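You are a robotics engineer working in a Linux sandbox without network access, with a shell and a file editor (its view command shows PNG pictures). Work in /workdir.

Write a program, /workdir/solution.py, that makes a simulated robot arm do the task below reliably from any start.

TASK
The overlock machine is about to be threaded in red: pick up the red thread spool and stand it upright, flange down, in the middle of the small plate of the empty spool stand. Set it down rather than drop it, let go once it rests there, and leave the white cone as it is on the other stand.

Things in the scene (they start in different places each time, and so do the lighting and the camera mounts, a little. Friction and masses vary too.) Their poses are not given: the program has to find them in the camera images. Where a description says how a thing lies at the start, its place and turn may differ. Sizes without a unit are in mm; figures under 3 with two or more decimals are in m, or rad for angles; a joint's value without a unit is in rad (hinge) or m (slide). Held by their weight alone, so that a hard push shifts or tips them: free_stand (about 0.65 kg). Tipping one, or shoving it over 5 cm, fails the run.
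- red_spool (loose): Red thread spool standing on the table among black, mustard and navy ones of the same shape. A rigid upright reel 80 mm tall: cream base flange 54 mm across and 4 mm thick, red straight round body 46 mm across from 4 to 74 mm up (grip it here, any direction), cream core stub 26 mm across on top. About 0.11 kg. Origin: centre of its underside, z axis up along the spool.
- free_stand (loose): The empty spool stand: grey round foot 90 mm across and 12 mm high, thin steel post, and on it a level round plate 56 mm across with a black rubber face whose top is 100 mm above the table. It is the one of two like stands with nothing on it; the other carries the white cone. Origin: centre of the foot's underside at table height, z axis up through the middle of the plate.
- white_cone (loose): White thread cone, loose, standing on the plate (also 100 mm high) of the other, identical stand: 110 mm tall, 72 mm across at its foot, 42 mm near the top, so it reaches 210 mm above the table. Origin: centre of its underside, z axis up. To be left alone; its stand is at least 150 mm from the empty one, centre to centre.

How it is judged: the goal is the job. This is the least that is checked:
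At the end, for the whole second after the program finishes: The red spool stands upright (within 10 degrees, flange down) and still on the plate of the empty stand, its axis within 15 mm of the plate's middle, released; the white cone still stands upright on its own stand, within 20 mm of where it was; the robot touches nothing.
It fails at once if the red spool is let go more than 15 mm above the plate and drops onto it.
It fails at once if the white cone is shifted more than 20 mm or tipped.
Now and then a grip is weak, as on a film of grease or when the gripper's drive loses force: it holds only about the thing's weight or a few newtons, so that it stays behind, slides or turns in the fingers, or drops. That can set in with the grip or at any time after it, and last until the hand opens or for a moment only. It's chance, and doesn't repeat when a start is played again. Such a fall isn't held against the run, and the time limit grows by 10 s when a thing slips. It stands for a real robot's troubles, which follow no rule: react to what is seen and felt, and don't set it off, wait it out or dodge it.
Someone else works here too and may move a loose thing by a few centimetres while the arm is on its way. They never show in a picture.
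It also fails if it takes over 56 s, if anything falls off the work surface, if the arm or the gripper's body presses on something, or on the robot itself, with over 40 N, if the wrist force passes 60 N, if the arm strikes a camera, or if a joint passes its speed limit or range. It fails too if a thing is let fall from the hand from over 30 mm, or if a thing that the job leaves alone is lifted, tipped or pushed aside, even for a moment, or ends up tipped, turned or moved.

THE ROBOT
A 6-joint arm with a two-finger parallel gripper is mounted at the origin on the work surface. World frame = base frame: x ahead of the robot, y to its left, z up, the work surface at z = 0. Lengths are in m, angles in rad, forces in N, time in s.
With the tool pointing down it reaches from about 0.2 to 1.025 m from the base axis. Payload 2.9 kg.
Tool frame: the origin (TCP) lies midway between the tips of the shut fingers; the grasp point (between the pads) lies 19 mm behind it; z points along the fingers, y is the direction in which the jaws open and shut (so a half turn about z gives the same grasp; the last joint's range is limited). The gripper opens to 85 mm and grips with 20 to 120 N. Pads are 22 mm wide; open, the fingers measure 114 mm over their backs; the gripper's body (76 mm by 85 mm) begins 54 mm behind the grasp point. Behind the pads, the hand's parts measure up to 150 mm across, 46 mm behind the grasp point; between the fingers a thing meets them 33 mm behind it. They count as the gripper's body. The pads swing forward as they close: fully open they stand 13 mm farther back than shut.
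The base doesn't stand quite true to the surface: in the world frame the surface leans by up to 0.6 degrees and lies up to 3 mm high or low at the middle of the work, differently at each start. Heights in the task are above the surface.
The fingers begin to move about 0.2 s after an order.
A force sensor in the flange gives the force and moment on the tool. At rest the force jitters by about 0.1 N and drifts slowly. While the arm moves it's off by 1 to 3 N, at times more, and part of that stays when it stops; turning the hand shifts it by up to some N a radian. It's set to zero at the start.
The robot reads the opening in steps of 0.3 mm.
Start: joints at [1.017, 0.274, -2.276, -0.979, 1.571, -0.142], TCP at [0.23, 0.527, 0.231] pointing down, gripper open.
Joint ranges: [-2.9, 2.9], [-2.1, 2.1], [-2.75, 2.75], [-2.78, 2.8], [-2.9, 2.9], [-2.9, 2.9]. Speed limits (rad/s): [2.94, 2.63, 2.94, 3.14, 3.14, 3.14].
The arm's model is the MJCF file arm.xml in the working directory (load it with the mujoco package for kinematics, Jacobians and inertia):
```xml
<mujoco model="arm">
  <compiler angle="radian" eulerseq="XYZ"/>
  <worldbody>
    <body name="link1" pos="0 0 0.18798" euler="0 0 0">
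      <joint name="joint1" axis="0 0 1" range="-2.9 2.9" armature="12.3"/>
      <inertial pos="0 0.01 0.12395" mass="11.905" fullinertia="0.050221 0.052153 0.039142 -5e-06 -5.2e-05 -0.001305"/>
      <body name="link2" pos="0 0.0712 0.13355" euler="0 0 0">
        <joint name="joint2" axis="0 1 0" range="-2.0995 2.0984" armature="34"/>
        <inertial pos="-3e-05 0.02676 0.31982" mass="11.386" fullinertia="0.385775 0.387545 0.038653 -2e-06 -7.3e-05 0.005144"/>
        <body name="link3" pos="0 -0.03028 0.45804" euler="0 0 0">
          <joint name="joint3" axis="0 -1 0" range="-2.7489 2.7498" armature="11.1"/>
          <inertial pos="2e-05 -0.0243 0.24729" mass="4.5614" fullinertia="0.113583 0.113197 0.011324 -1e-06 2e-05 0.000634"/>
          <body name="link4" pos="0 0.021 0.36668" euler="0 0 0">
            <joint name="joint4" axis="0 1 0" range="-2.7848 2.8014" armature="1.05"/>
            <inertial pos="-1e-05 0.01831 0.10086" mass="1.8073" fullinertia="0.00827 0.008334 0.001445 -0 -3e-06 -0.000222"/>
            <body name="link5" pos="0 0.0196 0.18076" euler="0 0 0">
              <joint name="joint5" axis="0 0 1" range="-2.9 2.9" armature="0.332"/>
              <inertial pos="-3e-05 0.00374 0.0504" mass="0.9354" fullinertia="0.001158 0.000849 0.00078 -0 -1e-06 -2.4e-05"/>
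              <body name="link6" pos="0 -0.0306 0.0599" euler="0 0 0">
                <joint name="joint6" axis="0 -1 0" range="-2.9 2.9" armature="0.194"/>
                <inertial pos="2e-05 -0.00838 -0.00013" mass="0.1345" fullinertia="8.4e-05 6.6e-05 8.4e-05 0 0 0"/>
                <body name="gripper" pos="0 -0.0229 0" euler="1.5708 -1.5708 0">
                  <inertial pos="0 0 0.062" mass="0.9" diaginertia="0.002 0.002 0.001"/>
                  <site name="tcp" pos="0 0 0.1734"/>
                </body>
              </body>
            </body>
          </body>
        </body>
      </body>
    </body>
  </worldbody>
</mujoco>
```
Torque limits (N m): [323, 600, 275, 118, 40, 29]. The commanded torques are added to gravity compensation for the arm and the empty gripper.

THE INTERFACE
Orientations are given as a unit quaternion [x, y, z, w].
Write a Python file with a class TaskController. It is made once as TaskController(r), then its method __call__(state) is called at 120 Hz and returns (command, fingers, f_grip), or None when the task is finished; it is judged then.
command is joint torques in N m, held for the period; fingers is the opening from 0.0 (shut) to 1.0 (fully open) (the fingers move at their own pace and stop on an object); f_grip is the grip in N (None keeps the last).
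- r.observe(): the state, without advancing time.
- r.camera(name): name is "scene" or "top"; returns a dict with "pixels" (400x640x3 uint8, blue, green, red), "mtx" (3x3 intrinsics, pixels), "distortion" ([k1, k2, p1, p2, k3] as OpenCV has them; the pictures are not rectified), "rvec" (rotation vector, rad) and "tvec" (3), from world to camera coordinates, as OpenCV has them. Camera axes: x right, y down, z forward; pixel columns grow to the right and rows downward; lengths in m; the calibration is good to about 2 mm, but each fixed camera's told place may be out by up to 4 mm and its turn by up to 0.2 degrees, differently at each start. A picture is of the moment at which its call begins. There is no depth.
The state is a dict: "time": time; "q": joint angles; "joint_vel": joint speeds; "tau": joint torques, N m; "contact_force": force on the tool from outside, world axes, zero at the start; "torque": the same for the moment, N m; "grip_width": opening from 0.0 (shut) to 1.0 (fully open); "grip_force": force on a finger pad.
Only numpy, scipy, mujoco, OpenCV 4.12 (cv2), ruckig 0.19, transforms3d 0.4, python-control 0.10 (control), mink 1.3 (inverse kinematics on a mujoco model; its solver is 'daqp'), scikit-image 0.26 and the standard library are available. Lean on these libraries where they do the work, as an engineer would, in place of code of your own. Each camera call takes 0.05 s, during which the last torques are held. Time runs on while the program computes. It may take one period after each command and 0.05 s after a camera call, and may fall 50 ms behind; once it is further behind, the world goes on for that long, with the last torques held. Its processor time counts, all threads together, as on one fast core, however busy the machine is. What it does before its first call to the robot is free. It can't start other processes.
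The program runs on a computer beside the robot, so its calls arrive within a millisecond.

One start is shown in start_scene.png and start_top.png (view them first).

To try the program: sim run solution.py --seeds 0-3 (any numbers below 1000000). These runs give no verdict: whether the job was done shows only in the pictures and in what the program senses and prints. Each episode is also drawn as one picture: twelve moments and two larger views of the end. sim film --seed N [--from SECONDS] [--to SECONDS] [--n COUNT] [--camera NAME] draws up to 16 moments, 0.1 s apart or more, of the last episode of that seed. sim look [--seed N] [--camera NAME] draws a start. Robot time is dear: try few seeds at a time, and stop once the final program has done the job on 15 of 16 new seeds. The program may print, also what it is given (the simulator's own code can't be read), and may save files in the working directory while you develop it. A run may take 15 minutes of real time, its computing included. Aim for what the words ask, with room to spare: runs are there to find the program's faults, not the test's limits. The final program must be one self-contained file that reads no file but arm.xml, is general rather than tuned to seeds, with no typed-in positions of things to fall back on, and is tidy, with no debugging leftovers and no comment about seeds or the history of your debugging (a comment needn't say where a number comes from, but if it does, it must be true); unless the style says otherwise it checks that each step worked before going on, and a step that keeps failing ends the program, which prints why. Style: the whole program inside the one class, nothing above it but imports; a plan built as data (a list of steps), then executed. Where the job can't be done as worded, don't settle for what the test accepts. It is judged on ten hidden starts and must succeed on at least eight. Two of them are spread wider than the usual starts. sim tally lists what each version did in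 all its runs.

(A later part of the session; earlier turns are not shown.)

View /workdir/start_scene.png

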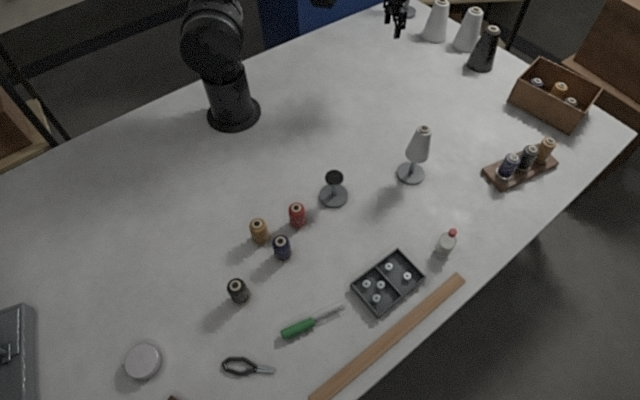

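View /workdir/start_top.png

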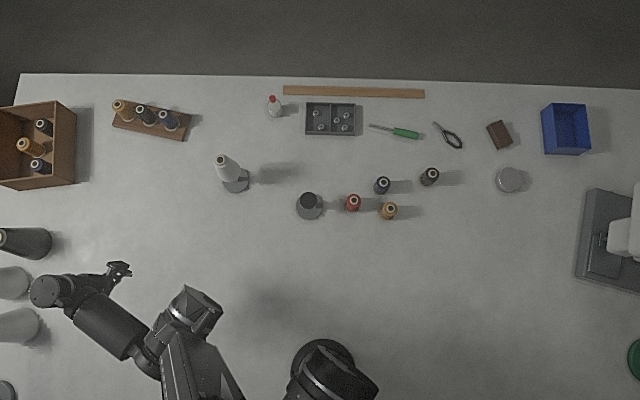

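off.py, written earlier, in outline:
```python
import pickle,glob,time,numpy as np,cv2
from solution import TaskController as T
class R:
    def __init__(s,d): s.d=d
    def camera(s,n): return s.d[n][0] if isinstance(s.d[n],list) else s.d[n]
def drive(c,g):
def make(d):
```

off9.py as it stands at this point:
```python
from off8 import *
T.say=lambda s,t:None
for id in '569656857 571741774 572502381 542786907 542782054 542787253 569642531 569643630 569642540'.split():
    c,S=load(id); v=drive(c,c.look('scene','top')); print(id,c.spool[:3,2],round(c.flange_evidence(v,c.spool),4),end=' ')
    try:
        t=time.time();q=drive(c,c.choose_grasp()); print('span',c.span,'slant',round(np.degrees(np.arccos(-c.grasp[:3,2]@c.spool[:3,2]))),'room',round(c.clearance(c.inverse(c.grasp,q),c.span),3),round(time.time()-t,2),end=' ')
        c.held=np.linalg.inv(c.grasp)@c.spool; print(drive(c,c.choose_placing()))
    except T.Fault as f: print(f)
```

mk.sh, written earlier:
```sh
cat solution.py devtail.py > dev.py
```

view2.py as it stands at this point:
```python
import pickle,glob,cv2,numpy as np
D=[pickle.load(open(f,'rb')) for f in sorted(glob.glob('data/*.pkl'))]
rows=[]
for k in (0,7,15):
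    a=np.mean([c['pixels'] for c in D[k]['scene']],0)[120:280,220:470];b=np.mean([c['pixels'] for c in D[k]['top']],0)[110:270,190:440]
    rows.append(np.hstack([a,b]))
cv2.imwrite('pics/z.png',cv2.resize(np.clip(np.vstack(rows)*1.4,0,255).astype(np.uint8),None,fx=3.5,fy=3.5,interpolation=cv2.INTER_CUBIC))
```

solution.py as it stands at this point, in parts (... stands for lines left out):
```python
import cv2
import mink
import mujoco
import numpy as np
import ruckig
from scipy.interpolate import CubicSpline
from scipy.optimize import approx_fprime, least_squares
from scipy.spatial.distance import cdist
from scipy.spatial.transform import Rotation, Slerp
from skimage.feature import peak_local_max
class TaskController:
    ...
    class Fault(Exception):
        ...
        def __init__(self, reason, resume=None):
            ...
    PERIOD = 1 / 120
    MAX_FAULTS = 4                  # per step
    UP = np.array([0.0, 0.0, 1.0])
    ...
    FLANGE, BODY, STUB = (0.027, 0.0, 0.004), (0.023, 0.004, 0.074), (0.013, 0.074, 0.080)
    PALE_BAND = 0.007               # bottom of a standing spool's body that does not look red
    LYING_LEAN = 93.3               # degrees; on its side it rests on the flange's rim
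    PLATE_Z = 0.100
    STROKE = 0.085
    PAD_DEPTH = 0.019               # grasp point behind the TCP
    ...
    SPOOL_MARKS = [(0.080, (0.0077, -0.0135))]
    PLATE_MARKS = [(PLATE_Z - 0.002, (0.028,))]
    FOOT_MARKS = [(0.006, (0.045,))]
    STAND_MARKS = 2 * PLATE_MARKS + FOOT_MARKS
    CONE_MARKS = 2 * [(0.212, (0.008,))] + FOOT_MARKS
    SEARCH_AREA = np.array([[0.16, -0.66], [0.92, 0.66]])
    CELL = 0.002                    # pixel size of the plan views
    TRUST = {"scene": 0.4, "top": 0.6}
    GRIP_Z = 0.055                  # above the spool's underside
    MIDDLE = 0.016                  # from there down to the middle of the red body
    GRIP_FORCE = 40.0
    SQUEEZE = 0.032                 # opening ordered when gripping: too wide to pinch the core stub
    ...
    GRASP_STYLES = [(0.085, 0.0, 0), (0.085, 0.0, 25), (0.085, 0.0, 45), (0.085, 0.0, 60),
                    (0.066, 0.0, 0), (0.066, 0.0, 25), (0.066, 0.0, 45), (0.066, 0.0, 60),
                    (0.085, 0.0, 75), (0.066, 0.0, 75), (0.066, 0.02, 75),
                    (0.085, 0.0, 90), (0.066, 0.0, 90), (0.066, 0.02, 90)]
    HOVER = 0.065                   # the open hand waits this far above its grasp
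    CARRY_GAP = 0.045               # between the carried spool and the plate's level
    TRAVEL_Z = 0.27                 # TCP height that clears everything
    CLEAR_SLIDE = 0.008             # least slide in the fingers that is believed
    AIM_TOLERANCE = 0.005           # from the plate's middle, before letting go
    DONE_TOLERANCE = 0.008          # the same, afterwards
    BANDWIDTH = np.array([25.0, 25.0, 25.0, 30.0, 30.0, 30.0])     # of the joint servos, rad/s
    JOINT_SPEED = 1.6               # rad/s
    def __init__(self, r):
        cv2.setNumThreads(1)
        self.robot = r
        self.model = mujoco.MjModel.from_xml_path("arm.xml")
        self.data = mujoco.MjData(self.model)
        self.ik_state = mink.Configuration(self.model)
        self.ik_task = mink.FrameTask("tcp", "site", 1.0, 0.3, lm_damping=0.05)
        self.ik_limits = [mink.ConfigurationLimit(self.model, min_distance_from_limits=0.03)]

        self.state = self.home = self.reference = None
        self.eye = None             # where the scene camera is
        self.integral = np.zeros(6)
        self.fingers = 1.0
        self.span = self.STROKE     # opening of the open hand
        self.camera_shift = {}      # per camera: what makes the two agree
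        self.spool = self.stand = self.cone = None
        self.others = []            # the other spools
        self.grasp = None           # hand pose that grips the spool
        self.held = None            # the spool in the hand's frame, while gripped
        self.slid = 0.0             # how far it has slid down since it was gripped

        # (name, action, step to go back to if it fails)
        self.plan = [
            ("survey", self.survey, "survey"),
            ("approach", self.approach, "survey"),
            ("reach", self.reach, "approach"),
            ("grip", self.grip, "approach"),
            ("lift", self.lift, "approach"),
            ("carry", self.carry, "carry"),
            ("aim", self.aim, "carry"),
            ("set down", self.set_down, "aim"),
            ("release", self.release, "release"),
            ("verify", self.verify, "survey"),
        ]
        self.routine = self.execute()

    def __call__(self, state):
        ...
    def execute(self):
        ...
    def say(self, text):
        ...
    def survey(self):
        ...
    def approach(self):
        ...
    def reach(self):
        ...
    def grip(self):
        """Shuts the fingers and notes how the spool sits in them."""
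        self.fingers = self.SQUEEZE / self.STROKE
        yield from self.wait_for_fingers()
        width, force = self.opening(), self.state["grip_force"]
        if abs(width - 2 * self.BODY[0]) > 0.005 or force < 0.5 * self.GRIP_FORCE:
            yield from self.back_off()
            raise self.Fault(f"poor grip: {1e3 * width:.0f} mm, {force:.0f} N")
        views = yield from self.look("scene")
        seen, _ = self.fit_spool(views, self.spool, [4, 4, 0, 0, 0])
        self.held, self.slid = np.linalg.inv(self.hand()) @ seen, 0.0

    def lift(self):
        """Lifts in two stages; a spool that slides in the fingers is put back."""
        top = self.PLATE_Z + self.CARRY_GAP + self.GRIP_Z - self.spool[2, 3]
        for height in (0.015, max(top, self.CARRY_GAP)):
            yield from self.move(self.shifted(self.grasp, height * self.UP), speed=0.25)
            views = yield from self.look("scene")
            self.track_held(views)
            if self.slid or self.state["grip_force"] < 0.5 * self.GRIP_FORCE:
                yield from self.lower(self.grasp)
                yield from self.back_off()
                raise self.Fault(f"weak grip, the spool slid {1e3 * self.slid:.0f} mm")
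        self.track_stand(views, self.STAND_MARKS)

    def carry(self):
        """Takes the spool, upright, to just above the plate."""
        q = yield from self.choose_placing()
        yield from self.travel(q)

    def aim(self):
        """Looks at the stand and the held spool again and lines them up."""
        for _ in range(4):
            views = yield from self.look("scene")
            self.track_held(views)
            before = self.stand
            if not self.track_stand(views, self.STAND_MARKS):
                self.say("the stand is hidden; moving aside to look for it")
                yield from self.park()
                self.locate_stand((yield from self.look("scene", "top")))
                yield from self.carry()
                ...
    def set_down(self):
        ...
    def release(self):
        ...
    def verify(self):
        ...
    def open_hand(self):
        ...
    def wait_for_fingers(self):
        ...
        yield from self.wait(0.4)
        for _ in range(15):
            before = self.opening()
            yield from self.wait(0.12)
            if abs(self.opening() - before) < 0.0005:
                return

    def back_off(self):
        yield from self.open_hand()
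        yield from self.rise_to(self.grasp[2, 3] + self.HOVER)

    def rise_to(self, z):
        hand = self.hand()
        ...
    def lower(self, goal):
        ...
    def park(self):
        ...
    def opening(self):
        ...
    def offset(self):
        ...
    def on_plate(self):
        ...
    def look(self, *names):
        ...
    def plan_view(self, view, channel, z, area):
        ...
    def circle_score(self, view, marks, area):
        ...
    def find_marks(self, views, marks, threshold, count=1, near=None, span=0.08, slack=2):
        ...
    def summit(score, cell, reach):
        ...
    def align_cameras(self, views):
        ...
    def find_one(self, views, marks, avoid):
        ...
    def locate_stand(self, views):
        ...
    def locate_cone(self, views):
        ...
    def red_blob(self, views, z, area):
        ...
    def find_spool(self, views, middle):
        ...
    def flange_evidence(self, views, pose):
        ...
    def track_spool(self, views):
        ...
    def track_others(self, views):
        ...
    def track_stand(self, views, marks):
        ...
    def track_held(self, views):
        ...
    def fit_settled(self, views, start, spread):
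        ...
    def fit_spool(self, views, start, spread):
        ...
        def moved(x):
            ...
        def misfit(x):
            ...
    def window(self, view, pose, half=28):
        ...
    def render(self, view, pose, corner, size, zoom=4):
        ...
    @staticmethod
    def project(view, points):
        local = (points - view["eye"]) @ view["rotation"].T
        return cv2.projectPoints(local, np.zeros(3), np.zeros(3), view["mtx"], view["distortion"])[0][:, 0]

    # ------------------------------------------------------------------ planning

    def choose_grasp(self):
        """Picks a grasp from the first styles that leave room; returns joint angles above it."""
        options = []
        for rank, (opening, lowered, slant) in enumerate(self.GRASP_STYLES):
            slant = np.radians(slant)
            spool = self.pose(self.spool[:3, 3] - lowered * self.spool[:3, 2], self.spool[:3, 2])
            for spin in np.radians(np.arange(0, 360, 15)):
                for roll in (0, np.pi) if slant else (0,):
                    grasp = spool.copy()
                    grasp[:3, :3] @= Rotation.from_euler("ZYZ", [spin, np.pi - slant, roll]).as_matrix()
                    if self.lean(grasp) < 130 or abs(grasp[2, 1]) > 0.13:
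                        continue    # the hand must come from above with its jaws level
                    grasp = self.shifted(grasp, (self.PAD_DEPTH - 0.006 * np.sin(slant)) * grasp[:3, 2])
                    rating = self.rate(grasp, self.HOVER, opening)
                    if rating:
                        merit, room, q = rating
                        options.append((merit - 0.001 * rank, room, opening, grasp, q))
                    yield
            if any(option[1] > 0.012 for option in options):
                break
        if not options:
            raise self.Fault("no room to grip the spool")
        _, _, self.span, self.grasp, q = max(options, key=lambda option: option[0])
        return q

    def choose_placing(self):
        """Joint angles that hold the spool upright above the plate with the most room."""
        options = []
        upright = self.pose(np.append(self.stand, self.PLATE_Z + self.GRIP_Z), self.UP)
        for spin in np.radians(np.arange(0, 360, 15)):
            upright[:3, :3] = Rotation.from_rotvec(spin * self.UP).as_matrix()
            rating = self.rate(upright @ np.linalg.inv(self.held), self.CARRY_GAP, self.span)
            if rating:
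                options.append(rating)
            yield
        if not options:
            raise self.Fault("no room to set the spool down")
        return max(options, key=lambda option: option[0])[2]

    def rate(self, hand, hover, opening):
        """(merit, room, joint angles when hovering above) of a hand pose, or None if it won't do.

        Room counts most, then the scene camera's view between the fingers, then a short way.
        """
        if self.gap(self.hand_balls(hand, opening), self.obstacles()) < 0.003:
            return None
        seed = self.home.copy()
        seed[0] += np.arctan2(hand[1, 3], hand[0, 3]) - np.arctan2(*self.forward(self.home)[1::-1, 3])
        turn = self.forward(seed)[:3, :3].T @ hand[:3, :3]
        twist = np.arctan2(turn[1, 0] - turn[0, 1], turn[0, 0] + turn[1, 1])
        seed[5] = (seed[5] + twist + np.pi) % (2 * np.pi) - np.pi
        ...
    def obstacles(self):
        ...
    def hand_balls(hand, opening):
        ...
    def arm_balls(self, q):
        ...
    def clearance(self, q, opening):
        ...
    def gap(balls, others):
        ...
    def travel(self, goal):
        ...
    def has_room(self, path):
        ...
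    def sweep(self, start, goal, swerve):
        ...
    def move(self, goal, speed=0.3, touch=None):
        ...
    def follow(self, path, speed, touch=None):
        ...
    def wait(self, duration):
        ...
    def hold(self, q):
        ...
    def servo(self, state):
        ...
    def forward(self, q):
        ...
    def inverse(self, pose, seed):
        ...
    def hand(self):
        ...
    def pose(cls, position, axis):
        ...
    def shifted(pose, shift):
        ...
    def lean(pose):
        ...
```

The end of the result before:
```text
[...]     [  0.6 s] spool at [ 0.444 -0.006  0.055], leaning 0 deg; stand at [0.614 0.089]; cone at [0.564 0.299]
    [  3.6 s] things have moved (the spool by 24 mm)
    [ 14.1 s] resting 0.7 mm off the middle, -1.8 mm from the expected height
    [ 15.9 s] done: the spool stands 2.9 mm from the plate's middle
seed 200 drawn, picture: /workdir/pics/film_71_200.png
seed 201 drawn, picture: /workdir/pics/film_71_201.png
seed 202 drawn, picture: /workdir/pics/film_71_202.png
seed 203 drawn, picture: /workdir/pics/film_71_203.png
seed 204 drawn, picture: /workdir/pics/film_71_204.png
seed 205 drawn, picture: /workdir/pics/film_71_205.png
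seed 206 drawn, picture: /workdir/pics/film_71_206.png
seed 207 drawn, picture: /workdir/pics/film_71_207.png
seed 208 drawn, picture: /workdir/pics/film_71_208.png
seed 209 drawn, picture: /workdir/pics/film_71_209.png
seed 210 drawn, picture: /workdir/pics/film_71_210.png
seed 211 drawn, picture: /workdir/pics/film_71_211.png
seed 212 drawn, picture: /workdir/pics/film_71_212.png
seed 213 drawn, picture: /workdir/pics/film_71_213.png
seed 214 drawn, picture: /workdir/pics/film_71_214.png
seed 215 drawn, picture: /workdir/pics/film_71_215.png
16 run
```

```bash
cd /workdir; python - <<'E'
s=open('solution.py').read()
def rep(a,b):
    global s
    assert s.count(a)==1,(s.count(a),a); s=s.replace(a,b)
def block(a,b,new):
    global s
    i=s.index(a);j=s.index(b,i); s=s[:i]+new+s[j:]
block("    def choose_grasp","    def rate(",'''    def choose_grasp(self):
        """Picks a grasp from the first styles that leave room both at the spool and at the stand.

        Returns the joint angles for hovering above it.
        """
        options = []
        spool = self.pose(self.spool[:3, 3], self.spool[:3, 2])
        for rank, (opening, lowered, slant) in enumerate(self.GRASP_STYLES):
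            for roll in (0, 180) if slant else (0,):
                grasps = []
                for spin in range(0, 360, 15):
                    grip = np.eye(4)
                    grip[:3, :3] = Rotation.from_euler("ZYZ", [spin, 180 - slant, roll], True).as_matrix()
                    depth = self.PAD_DEPTH - 0.006 * np.sin(np.radians(slant))
                    grip[:3, 3] = depth * grip[:3, 2] - lowered * self.UP
                    grasp = spool @ grip
                    if self.lean(grasp) > 130 and abs(grasp[2, 1]) < 0.13:      # from above, jaws level
                        rating = self.rate(grasp, self.HOVER, opening)
                        if rating:
                            grasps.append((*rating, grasp))
                        yield
                placings = (yield from self.placings(np.linalg.inv(grip), opening)) if grasps else []
                if placings:
                    merit, room, q, grasp = max(grasps, key=lambda option: option[0])
                    room = min(room, max(placing[1] for placing in placings))
                    options.append((merit + min(room, 0.012) - 0.001 * rank, room, opening, grasp, q))
            if any(option[1] > 0.012 for option in options):
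                break
        if not options:
            raise self.Fault("no room for a grip that can also set the spool down")
        _, _, self.span, self.grasp, q = max(options, key=lambda option: option[0])
        return q

    def placings(self, held, opening):
        """Ratings of the ways to hold the spool upright on the plate."""
        ratings = []
        upright = self.pose(np.append(self.stand, self.PLATE_Z + self.GRIP_Z), self.UP)
        for spin in np.radians(np.arange(0, 360, 15)):
            upright[:3, :3] = Rotation.from_rotvec(spin * self.UP).as_matrix()
            rating = self.rate(upright @ np.linalg.inv(held), self.CARRY_GAP, opening)
            if rating:
                ratings.append(rating)
            yield
        return ratings

''')
block("    def carry(self)","    def aim(",'''    def carry(self):
        """Takes the spool, upright, to just above the plate; puts it back if this grip won't do."""
        placings = yield from self.placings(self.held, self.span)
        if not placings:
            above = self.shifted(self.grasp, self.lift_height() * self.UP)
            yield from self.travel(self.inverse(above, self.lifted))
            yield from self.put_back()
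            raise self.Fault("no room to set the spool down with this grip", resume="survey")
        yield from self.travel(max(placings, key=lambda placing: placing[0])[2])

''')
block("        top = self.PLATE_Z + self.CARRY_GAP","            yield from self.move(self.shifted(self.grasp, height","""        top = self.PLATE_Z + self.CARRY_GAP + self.GRIP_Z - self.spool[2, 3]
        for height in (0.015, max(top, self.CARRY_GAP)):
""")
rep("""            above = self.shifted(self.grasp, self.lift_height() * self.UP)
            yield from self.travel(self.inverse(above, self.lifted))
""","            yield from self.travel(self.lifted)\n")
rep("""                yield from self.lower(self.grasp)
                yield from self.back_off()
                raise self.Fault(f"weak grip, the spool slid {1e3 * self.slid:.0f} mm")
""","""                problem = f"weak grip: {self.state['grip_force']:.0f} N, slid {1e3 * self.slid:.0f} mm"
                yield from self.put_back()
                raise self.Fault(problem)
        self.lifted = self.reference[0]
""")
rep("    def back_off(self):",'''    def put_back(self):
        """Sets the spool down where it was gripped."""
        if not (yield from self.lower(self.grasp)):
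            self.say("nothing felt under the spool where it was gripped")
        yield from self.back_off()

    def back_off(self):''')
rep("        self.held = None            #","        self.lifted = None          # joint angles after lifting it\n        self.held = None            #")
open('solution.py','w').write(s)
E
cat > mc.py <<'E'
from off import *
import sys,collections
rng=np.random.default_rng(int(sys.argv[1])); d=pickle.load(open(sorted(glob.glob('data/*.pkl'))[0],'rb')); cnt=collections.Counter()
def run(c,g,rec):
    try:
        while True:
            next(g); c.state['time']+=1/40; c.state['q']=c.reference[0]
            if np.abs(c.reference[1]).max()>0: rec.append((c.clearance(c.reference[0],c.span),np.abs(c.reference[1]/[2.94,2.63,2.94,3.14,3.14,3.14]).max(),np.abs(c.reference[2]).max(),np.min(c.model.jnt_range[:,1]-np.abs(c.reference[0]))))
    except StopIteration as e: return e.value
for k in range(75):
    while True:
        S=[rng.uniform([.33,-.45],[.73,.03]) for _ in range(4)]; A=[rng.uniform([.36,-.02],[.73,.5]) for _ in range(2)]
        if np.linalg.norm(A[0]-A[1])>.15 and all(np.linalg.norm(a-b)>.075 for i,a in enumerate(S) for b in S[:i]) and all(np.linalg.norm(a-b)>.095 for a in A for b in S): break
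    c=make(d); c.eye=np.array([.98,-.35,.93]); c.spool=c.pose(np.r_[S[0],.055],c.UP); c.others=S[1:]; c.stand,c.cone=A; rec=[]; st='grasp'
    try:
        q=run(c,c.choose_grasp(),rec); st='travel'; run(c,c.travel(q),rec); st='reach'; run(c,c.move(c.grasp),rec)
        c.held=np.linalg.inv(c.grasp)@c.spool; st='lift'; run(c,c.move(c.shifted(c.grasp,.145*c.UP)),rec); c.lifted=c.reference[0]; st='carry'; run(c,c.carry(),rec)
        st='down'; run(c,c.move(c.shifted(c.hand(),-.06*c.UP)),rec); c.held=None; st='rise'; run(c,c.rise_to(.27),rec); st='park'; run(c,c.park(),rec)
        r=np.array(rec); cnt['slant%.0f span%.3f'%(180-c.lean(c.grasp),c.span)]+=1
        if r[:,0].min()<.006 or r[:,1].max()>.7 or r[:,2].max()>15 or r[:,3].min()<.025: print('tight',r[:,0].min().round(3),r[:,0].argmin()/len(r),r[:,1].max().round(2),r[:,2].max().round(1),r[:,3].min().round(3),S[0],A)
    except T.Fault as f: print(st,f,S[0],A); cnt['fail']+=1
print(cnt)
E
export OMP_NUM_THREADS=1; for i in 1 2 3 4; do python mc.py $i > mc$i.txt 2>&1 & done; wait; cat mc?.txt; python off9.py 2>&1 | tail -3
```

```text
Counter({'slant0 span0.085': 55, 'slant25 span0.085': 20})
Counter({'slant0 span0.085': 50, 'slant25 span0.085': 24, 'slant45 span0.066': 1})
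Counter({'slant0 span0.085': 55, 'slant25 span0.085': 18, 'slant45 span0.085': 2})
Counter({'slant0 span0.085': 55, 'slant25 span0.085': 20})
    c.held=np.linalg.inv(c.grasp)@c.spool; print(drive(c,c.choose_placing()))
                                                         ^^^^^^^^^^^^^^^^
AttributeError: 'TaskController' object has no attribute 'choose_placing'
```

```bash
cd /workdir; python - <<'E'
s=open('solution.py').read()
s=s.replace("""                placings = (yield from self.placings(np""","""                # The spool is round, so any spin of the grip can be set down in the same ways.
                placings = (yield from self.placings(np""")
s=s.replace("self.held, self.slid = np.linalg.inv(self.hand()) @ seen, 0.0","self.held, self.slid, self.lifted = np.linalg.inv(self.hand()) @ seen, 0.0, None")
open('solution.py','w').write(s)
E
sed -i 's/print(drive(c,c.choose_placing()))/print(len(drive(c,c.placings(c.held,c.span))))/' off9.py; OMP_NUM_THREADS=1 python off9.py; sim run solution.py --seeds 207 | grep -v drawn; sim run solution.py --seeds 300-315 | cut -c1-190
```

```text
569656857 [-0.657  0.751 -0.058] 0.006 no room for a grip that can also set the spool down
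571741774 [ 0.266 -0.962 -0.058] 0.0 no room for a grip that can also set the spool down
572502381 [-0.463 -0.885 -0.058] 0.006 span 0.066 slant 90 room 0.019 0.31 11
542786907 [ 0.998  0.006 -0.058] 0.006 span 0.085 slant 45 room 0.058 0.04 10
542782054 [ 0.297 -0.953 -0.058] 0.006 span 0.085 slant 45 room 0.061 0.09 15
542787253 [-0.596 -0.801 -0.058] 0.006 span 0.085 slant 60 room 0.026 0.09 13
569642531 [ 0.656 -0.752 -0.058] 0.005 span 0.085 slant 45 room 0.059 0.13 10
569643630 [-0.718 -0.694 -0.058] 0.0057 span 0.066 slant 75 room 0.021 0.5 13
569642540 [-0.552 -0.832 -0.058] 0.0059 span 0.085 slant 60 room 0.017 0.09 13
seed 207: ran (20.1 s, 0.56 s of it while the program computed)
  peaks (forces smoothed over 0.04 s; joint_speed as a share of its limit): {'wrist_N': 6.46, 'joint_speed': 0.51}; upsets: ['red_spool was moved 16 mm at 3.9 s']
  printed:
    [  0.5 s] spool at [ 0.412 -0.311  0.055], leaning 0 deg; stand at [0.439 0.062]; cone at [0.615 0.367]
    [  5.0 s] things have moved (the spool by 16 mm)
    [ 17.0 s] resting 1.0 mm off the middle, -0.0 mm from the expected height
    [ 18.8 s] done: the spool stands 2.0 mm from the plate's middle
1 run
seed 300: ran (23.58 s, 0.57 s of it while the program computed)
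  peaks (forces smoothed over 0.04 s; joint_speed as a share of its limit): {'wrist_N': 7.47, 'joint_speed': 0.51}; upsets: ['red_spool was moved 15 mm at 3.5 s']
  printed:
    [  0.4 s] spool at [ 0.479 -0.397  0.055], leaning 0 deg; stand at [0.6   0.355]; cone at [0.468 0.103]
    [  4.3 s] things have moved (the spool by 15 mm)
    [ 16.7 s] resting 1.0 mm off the middle, +1.6 mm from the expected height
    [ 18.4 s] verify failed: the spool does not stand upright on the plate
    [ 20.6 s] verify failed: the spool does not stand upright on the plate
    [ 21.4 s] verify failed: the spool does not stand upright on the plate
    [ 22.3 s] verify failed: the spool does not stand upright on the plate
    [ 22.3 s] giving up, 'verify' keeps failing: the spool does not stand upright on the plate
seed 301: ran (23.8 s, 0.42 s of it while the program computed)
  peaks (forces smoothed over 0.04 s; joint_speed as a share of its limit): {'wrist_N': 7.9, 'joint_speed': 0.33}; upsets: ['red_spool was moved 23 mm at 3.4 s']
  printed:
    [  0.4 s] spool at [ 0.537 -0.177  0.055], leaning 0 deg; stand at [0.56  0.408]; cone at [0.507 0.118]
    [  4.4 s] things have moved (the spool by 22 mm)
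    [ 17.8 s] set down failed: the spool is 6 mm off the middle
    [ 20.7 s] resting 0.8 mm off the middle, +0.1 mm from the expected height
    [ 22.5 s] done: the spool stands 1.4 mm from the plate's middle
seed 302: ran (20.8 s, 0.43 s of it while the program computed)
  peaks (forces smoothed over 0.04 s; joint_speed as a share of its limit): {'wrist_N': 8.16, 'joint_speed': 0.32}; upsets: ['red_spool was moved 35 mm at 4.2 s']
  printed:
    [  0.5 s] spool at [ 0.51  -0.262  0.055], leaning 0 deg; stand at [0.591 0.275]; cone at [0.549 0.099]
    [  5.2 s] things have moved (the spool by 35 mm)
    [ 17.7 s] resting 0.9 mm off the middle, +1.6 mm from the expected height
    [ 19.5 s] done: the spool stands 0.5 mm from the plate's middle
seed 303: ran (20.69 s, 0.53 s of it while the program computed)
  peaks (forces smoothed over 0.04 s; joint_speed as a share of its limit): {'wrist_N': 8.03, 'joint_speed': 0.38}
  printed:
    [  0.5 s] spool at [ 0.516 -0.221  0.055], leaning 0 deg; stand at [0.481 0.211]; cone at [0.473 0.081]
    [ 17.6 s] resting 0.9 mm off the middle, -0.9 mm from the expected height
    [ 19.4 s] done: the spool stands 0.9 mm from the plate's middle
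seed 304: ran (17.12 s, 0.41 s of it while the program computed)
  peaks (forces smoothed over 0.04 s; joint_speed as a share of its limit): {'wrist_N': 8.79, 'joint_speed': 0.32}
  printed:
    [  0.4 s] spool at [ 0.441 -0.352  0.055], leaning 0 deg; stand at [0.614 0.056]; cone at [0.565 0.334]
    [ 14.0 s] resting 0.7 mm off the middle, +1.6 mm from the expected height
    [ 15.8 s] done: the spool stands 0.9 mm from the plate's middle
seed 305: ran (21.35 s, 0.45 s of it while the program computed)
  peaks (forces smoothed over 0.04 s; joint_speed as a share of its limit): {'wrist_N': 8.75, 'joint_speed': 0.41}; upsets: ['red_spool was moved 32 mm at 4.6 s']
  printed:
    [  0.5 s] spool at [ 0.483 -0.163  0.055], leaning 0 deg; stand at [0.516 0.305]; cone at [0.519 0.134]
    [  6.4 s] things have moved (the spool by 33 mm)
    [ 18.3 s] resting 4.5 mm off the middle, +3.9 mm from the expected height
    [ 20.1 s] done: the spool stands 4.2 mm from the plate's middle
seed 306: ran (39.73 s, 0.7 s of it while the program computed)
  peaks (forces smoothed over 0.04 s; joint_speed as a share of its limit): {'wrist_N': 9.08, 'joint_speed': 0.36}; upsets: ['red_spool was moved 31 mm at 2.9 s']
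  printed:
    [  0.5 s] spool at [ 0.567 -0.195  0.055], leaning 0 deg; stand at [0.629 0.276]; cone at [0.48 0.12]
    [  3.9 s] things have moved (the spool by 28 mm)
    [ 12.1 s] nothing felt under the spool where it was gripped
    [ 13.6 s] lift failed: weak grip: 10 N, slid 14 mm
    [ 20.6 s] nothing felt under the spool where it was gripped
    [ 22.1 s] lift failed: weak grip: 4 N, slid 11 mm
    [ 33.2 s] set down failed: the spool is 14 mm off the middle
    [ 33.4 s] lining up again (the stand has moved 12 mm)
    [ 36.7 s] resting 0.7 mm off the middle, -0.0 mm from the expected height
    [ 38.4 s] done: the spool stands 2.0 mm from the plate's middle
seed 307: ran (15.77 s, 0.47 s of it while the program computed)
  peaks (forces smoothed over 0.04 s; joint_speed as a share of its limit): {'wrist_N': 8.28, 'joint_speed': 0.42}
  printed:
    [  0.5 s] spool at [ 0.453 -0.144  0.055], leaning 0 deg; stand at [0.535 0.02 ]; cone at [0.519 0.308]
    [ 12.7 s] resting 0.7 mm off the middle, +0.5 mm from the expected height
    [ 14.5 s] done: the spool stands 1.5 mm from the plate's middle
seed 308: ran (18.82 s, 0.45 s of it while the program computed)
  peaks (forces smoothed over 0.04 s; joint_speed as a share of its limit): {'wrist_N': 6.67, 'joint_speed': 0.41}; upsets: ['red_spool was moved 21 mm at 3.2 s']
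  printed:
    [  0.5 s] spool at [ 0.625 -0.297  0.055], leaning 0 deg; stand at [0.471 0.181]; cone at [0.429 0.027]
    [  4.2 s] things have moved (the spool by 21 mm)
    [ 15.7 s] resting 1.9 mm off the middle, -1.6 mm from the expected height
    [ 17.5 s] done: the spool stands 3.9 mm from the plate's middle
seed 309: ran (16.8 s, 0.4 s of it while the program computed)
  peaks (forces smoothed over 0.04 s; joint_speed as a share of its limit): {'wrist_N': 9.34, 'joint_speed': 0.4}
  printed:
    [  0.4 s] spool at [ 0.542 -0.274  0.055], leaning 0 deg; stand at [0.472 0.176]; cone at [0.557 0.303]
    [ 13.7 s] resting 2.6 mm off the middle, +4.0 mm from the expected height
    [ 15.5 s] done: the spool stands 1.2 mm from the plate's middle
seed 310: ran (16.79 s, 0.55 s of it while the program computed)
  peaks (forces smoothed over 0.04 s; joint_speed as a share of its limit): {'wrist_N': 8.09, 'joint_speed': 0.33}
  printed:
    [  0.5 s] spool at [ 0.703 -0.062  0.055], leaning 0 deg; stand at [0.515 0.236]; cone at [0.567 0.348]
    [ 13.7 s] resting 0.2 mm off the middle, -1.6 mm from the expected height
    [ 15.5 s] done: the spool stands 1.5 mm from the plate's middle
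seed 311: ran (17.69 s, 0.53 s of it while the program computed)
  peaks (forces smoothed over 0.04 s; joint_speed as a share of its limit): {'wrist_N': 9.65, 'joint_speed': 0.43}
  printed:
    [  0.5 s] spool at [ 0.612 -0.104  0.055], leaning 0 deg; stand at [0.396 0.177]; cone at [0.533 0.333]
    [ 14.6 s] resting 2.1 mm off the middle, -2.1 mm from the expected height
    [ 16.4 s] done: the spool stands 2.7 mm from the plate's middle
seed 312: ran (18.8 s, 0.57 s of it while the program computed)
  peaks (forces smoothed over 0.04 s; joint_speed as a share of its limit): {'wrist_N': 7.47, 'joint_speed': 0.36}; upsets: ['red_spool was moved 31 mm at 3.1 s']
  printed:
    [  0.5 s] spool at [ 0.5   -0.2    0.055], leaning 0 deg; stand at [0.564 0.191]; cone at [0.6   0.335]
    [  3.9 s] things have moved (the spool by 31 mm)
    [ 15.7 s] resting 0.8 mm off the middle, -3.0 mm from the expected height
    [ 17.5 s] done: the spool stands 2.7 mm from the plate's middle
seed 313: ran (18.05 s, 0.49 s of it while the program computed)
  peaks (forces smoothed over 0.04 s; joint_speed as a share of its limit): {'wrist_N': 7.4, 'joint_speed': 0.38}; upsets: ['red_spool was moved 16 mm at 2.9 s']
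  printed:
    [  0.5 s] spool at [ 0.6   -0.154  0.055], leaning 0 deg; stand at [0.483 0.217]; cone at [0.544 0.333]
    [  3.9 s] things have moved (the spool by 16 mm)
    [ 15.0 s] resting 1.7 mm off the middle, -1.9 mm from the expected height
    [ 16.8 s] done: the spool stands 2.2 mm from the plate's middle
seed 314: ran (29.86 s, 0.5 s of it while the program computed)
  peaks (forces smoothed over 0.04 s; joint_speed as a share of its limit): {'wrist_N': 8.09, 'joint_speed': 0.38}; upsets: ['red_spool was moved 18 mm at 3.9 s']
  printed:
    [  0.5 s] spool at [ 0.506 -0.167  0.055], leaning 0 deg; stand at [0.45  0.267]; cone at [0.527 0.159]
    [  4.8 s] things have moved (the spool by 19 mm)
    [ 12.2 s] nothing felt under the spool where it was gripped
    [ 13.6 s] lift failed: weak grip: 3 N, slid 10 mm
    [ 26.8 s] resting 1.7 mm off the middle, +0.7 mm from the expected height
    [ 28.6 s] done: the spool stands 0.5 mm from the plate's middle
seed 315: ran (16.95 s, 0.48 s of it while the program computed)
  peaks (forces smoothed over 0.04 s; joint_speed as a share of its limit): {'wrist_N': 9.98, 'joint_speed': 0.51}
  printed:
    [  0.6 s] spool at [ 0.538 -0.151  0.055], leaning 0 deg; stand at [0.426 0.061]; cone at [0.579 0.351]
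    [ 13.9 s] resting 0.3 mm off the middle, +1.1 mm from the expected height
    [ 15.7 s] done: the spool stands 1.7 mm from the plate's middle
seed 300 drawn, picture: /workdir/pics/film_88_300.png
seed 301 drawn, picture: /workdir/pics/film_88_301.png
seed 302 drawn, picture: /workdir/pics/film_88_302.png
seed 303 drawn, picture: /workdir/pics/film_88_303.png
seed 304 drawn, picture: /workdir/pics/film_88_304.png
seed 305 drawn, picture: /workdir/pics/film_88_305.png
seed 306 drawn, picture: /workdir/pics/film_88_306.png
seed 307 drawn, picture: /workdir/pics/film_88_307.png
seed 308 drawn, picture: /workdir/pics/film_88_308.png
seed 309 drawn, picture: /workdir/pics/film_88_309.png
seed 310 drawn, picture: /workdir/pics/film_88_310.png
seed 311 drawn, picture: /workdir/pics/film_88_311.png
seed 312 drawn, picture: /workdir/pics/film_88_312.png
seed 313 drawn, picture: /workdir/pics/film_88_313.png
seed 314 drawn, picture: /workdir/pics/film_88_314.png
seed 315 drawn, picture: /workdir/pics/film_88_315.png
16 run
```

View /workdir/pics/film_88_300.png

```bash
cd /workdir; sim film --seed 306 --from 28 --to 38 --n 16; sh mk.sh; sim run dev.py --seeds 300 | grep -v drawn;  sim run dev.py --seeds 306 | grep -v drawn
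```

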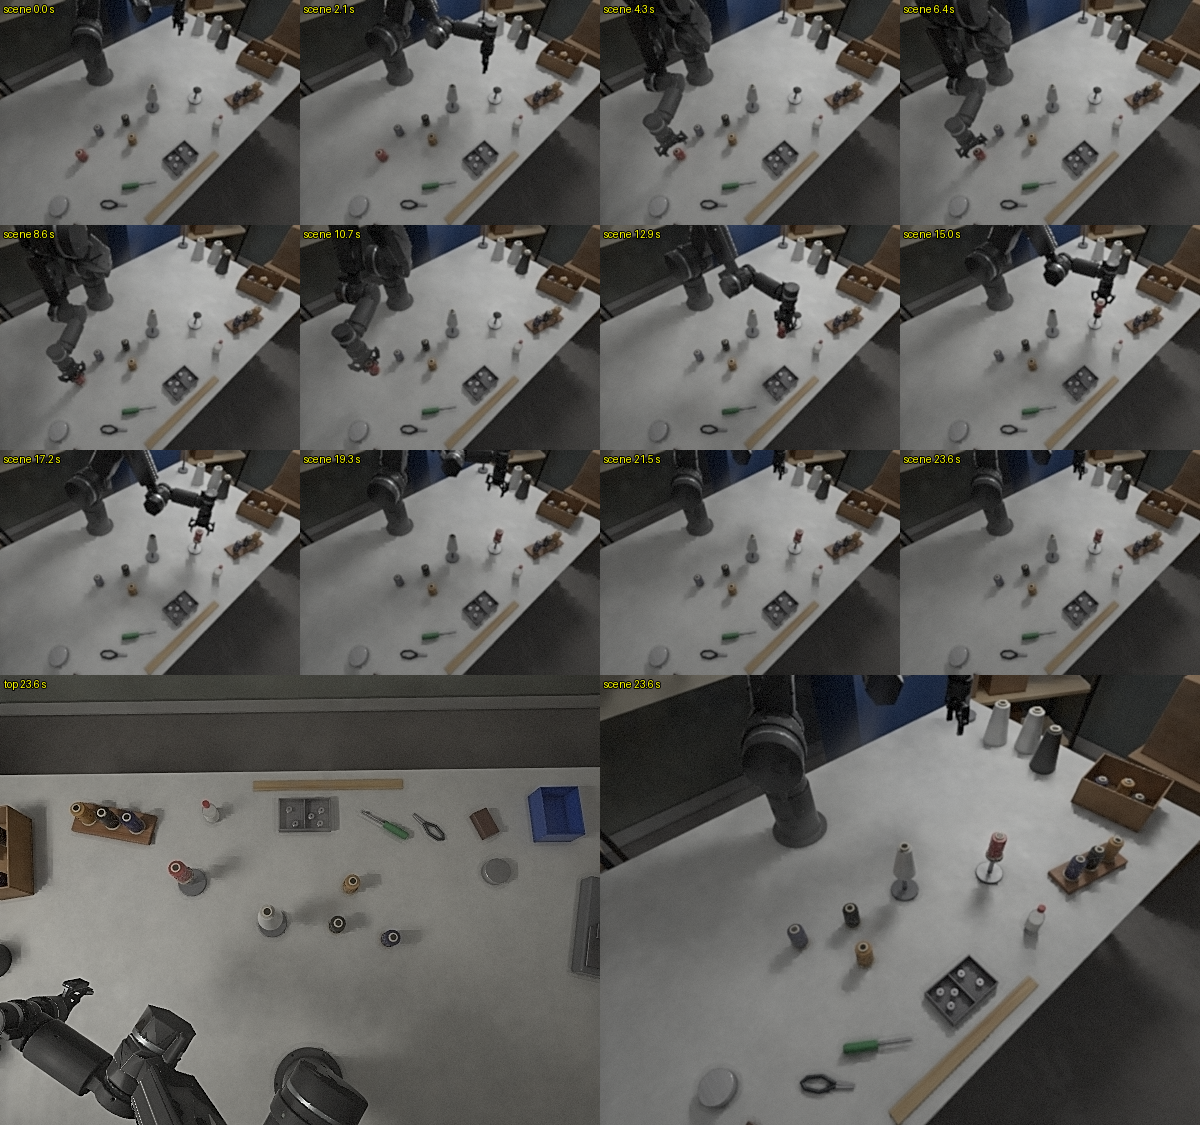

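```text
picture: /workdir/pics/part_2_306.png
seed 300: ran (24.07 s, 0.76 s of it while the program computed)
  peaks (forces smoothed over 0.04 s; joint_speed as a share of its limit): {'wrist_N': 7.37, 'joint_speed': 0.51}; upsets: ['red_spool was moved 15 mm at 3.6 s']
  printed:
    id 641050346
    [  0.5 s] spool at [ 0.479 -0.397  0.055], leaning 0 deg; stand at [0.6   0.355]; cone at [0.468 0.103]
    [  4.5 s] things have moved (the spool by 15 mm)
    [ 17.1 s] resting 0.8 mm off the middle, +1.5 mm from the expected height
    [ 18.9 s] verify failed: the spool does not stand upright on the plate
    [ 21.1 s] verify failed: the spool does not stand upright on the plate
    [ 21.9 s] verify failed: the spool does not stand upright on the plate
    [ 22.7 s] verify failed: the spool does not stand upright on the plate
    [ 22.7 s] giving up, 'verify' keeps failing: the spool does not stand upright on the plate
1 run
seed 306: ran (18.46 s, 0.58 s of it while the program computed)
  peaks (forces smoothed over 0.04 s; joint_speed as a share of its limit): {'wrist_N': 8.53, 'joint_speed': 0.36}; upsets: ['red_spool was moved 31 mm at 2.9 s']
  printed:
    id 643311551
    [  0.5 s] spool at [ 0.567 -0.195  0.055], leaning 0 deg; stand at [0.629 0.276]; cone at [0.48 0.12]
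    [  3.9 s] things have moved (the spool by 28 mm)
    [ 15.3 s] resting 2.8 mm off the middle, +4.3 mm from the expected height
    [ 17.1 s] done: the spool stands 2.2 mm from the plate's middle
1 run
```

View /workdir/pics/part_2_306.png

```bash
cd /workdir; cat > off11.py <<'E'
from off import *
rows=[]
for id in('641050346','643311551'):
    L,P=pickle.load(open(f'log/{id}.pkl','rb')); row=[]
    for nm in('survey','aim','set down','verify'):
        name,n,shot,st,spool,held,stand,shift=[p for p in P if p[0]==nm and p[1]=='scene'][0]
        stand=P[-1][6]; shift=P[-1][7]
        c=make({n:shot,'st':st}); c.camera_shift=shift; c.stand=stand; v=drive(c,c.look(n))
        ring=[(.18,(.0077,-.0135))]
        f=lambda m,sp:(best(c,v,m,near=stand,span=sp),[np.round(1e3*(x-stand)) for x in c.find_marks(v,m,.05,near=stand,span=sp)])
        print(id,nm,'stand',f(c.STAND_MARKS,.06),'foot',f(c.FOOT_MARKS,.06),'ring',f(ring,.012),'hole',f([(.18,(.0077,))],.012),c.fit_settled(v,c.pose(np.r_[stand,.155],c.UP),[10,10,0])[1])
        row.append(cv2.getRectSubPix(shot['pixels'],(61,81),tuple(c.project(v[0],np.r_[stand,.09][None])[0]))*1.3)
    rows.append(np.hstack(row))
cv2.imwrite('pics/z.png',cv2.resize(np.clip(np.vstack(rows),0,255).astype(np.uint8),None,fx=6,fy=6,interpolation=2))
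E
OMP_NUM_THREADS=1 python off11.py
```

View /workdir/pics/z.png

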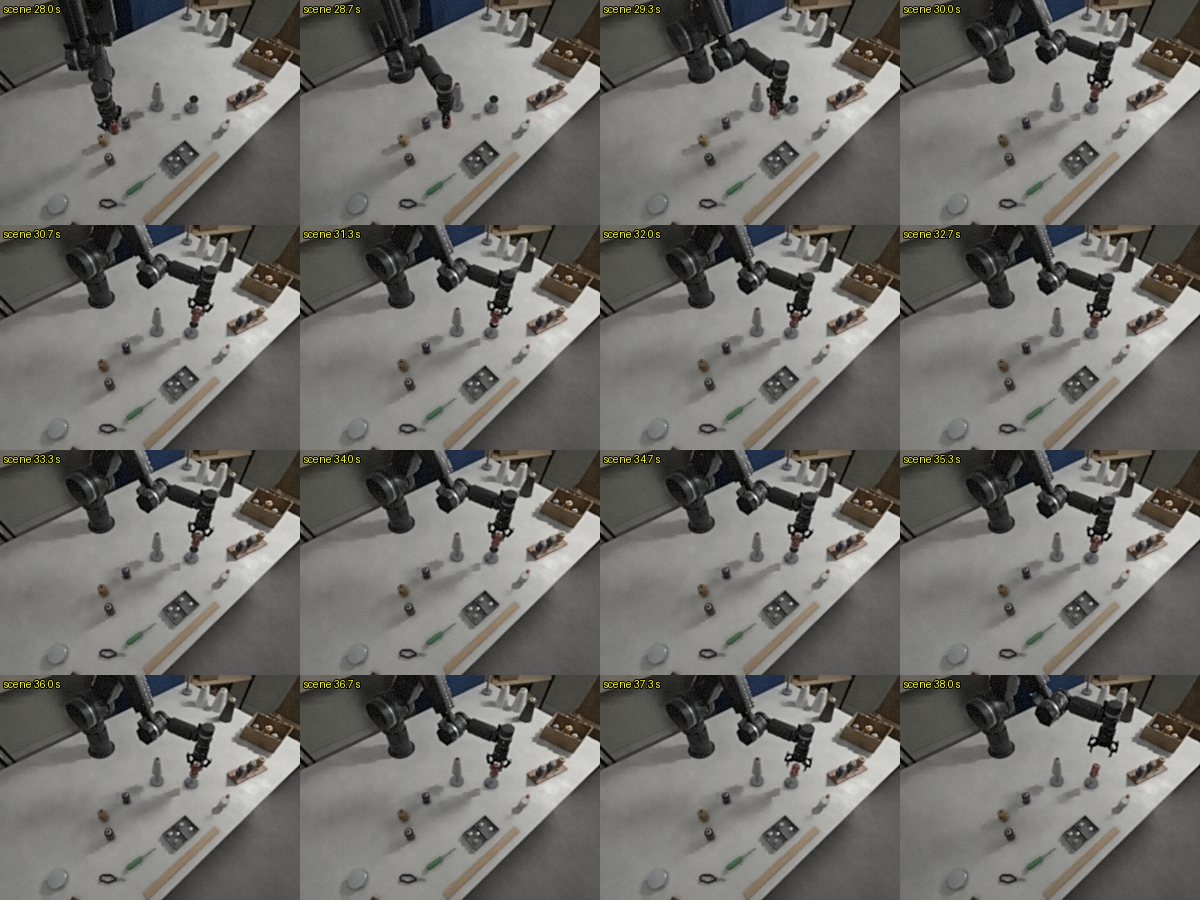

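```text
641050346 survey stand (0.62, [array([-0.,  1.])]) foot (0.32, [array([ 3., -5.])]) ring (0, []) hole (0.12, [array([10., 10.])]) -6.532817709015148e-08
641050346 aim stand (0.48, [array([ 1., -1.])]) foot (0.33, [array([ 5., -7.])]) ring (0, []) hole (0.54, [array([-5.,  9.])]) 0.9069157179187739
641050346 set down stand (0.51, [array([ 1., -0.])]) foot (0.33, [array([ 2., -5.])]) ring (0, []) hole (0, []) 0.9097281366942932
641050346 verify stand (0.51, [array([ 2., -0.])]) foot (0.32, [array([ 3., -5.])]) ring (0, []) hole (0, []) 0.9268675626832112
643311551 survey stand (0.77, [array([-0.,  0.])]) foot (0.55, [array([-0., -1.])]) ring (0, []) hole (0, []) 0.0046374876938911624
643311551 aim stand (0.62, [array([ 1., -1.])]) foot (0.55, [array([-0., -1.])]) ring (0, []) hole (0, []) 0.9094012539117282
643311551 set down stand (0.64, [array([-0., -0.])]) foot (0.54, [array([-0., -1.])]) ring (0.55, [array([-2.,  3.])]) hole (0.84, [array([-2.,  3.])]) 0.8997664568470235
643311551 verify stand (0.62, [array([-0.,  0.])]) foot (0.53, [array([-0., -1.])]) ring (0.58, [array([-2.,  1.])]) hole (0.84, [array([-2.,  3.])]) 0.9250080729032658
```

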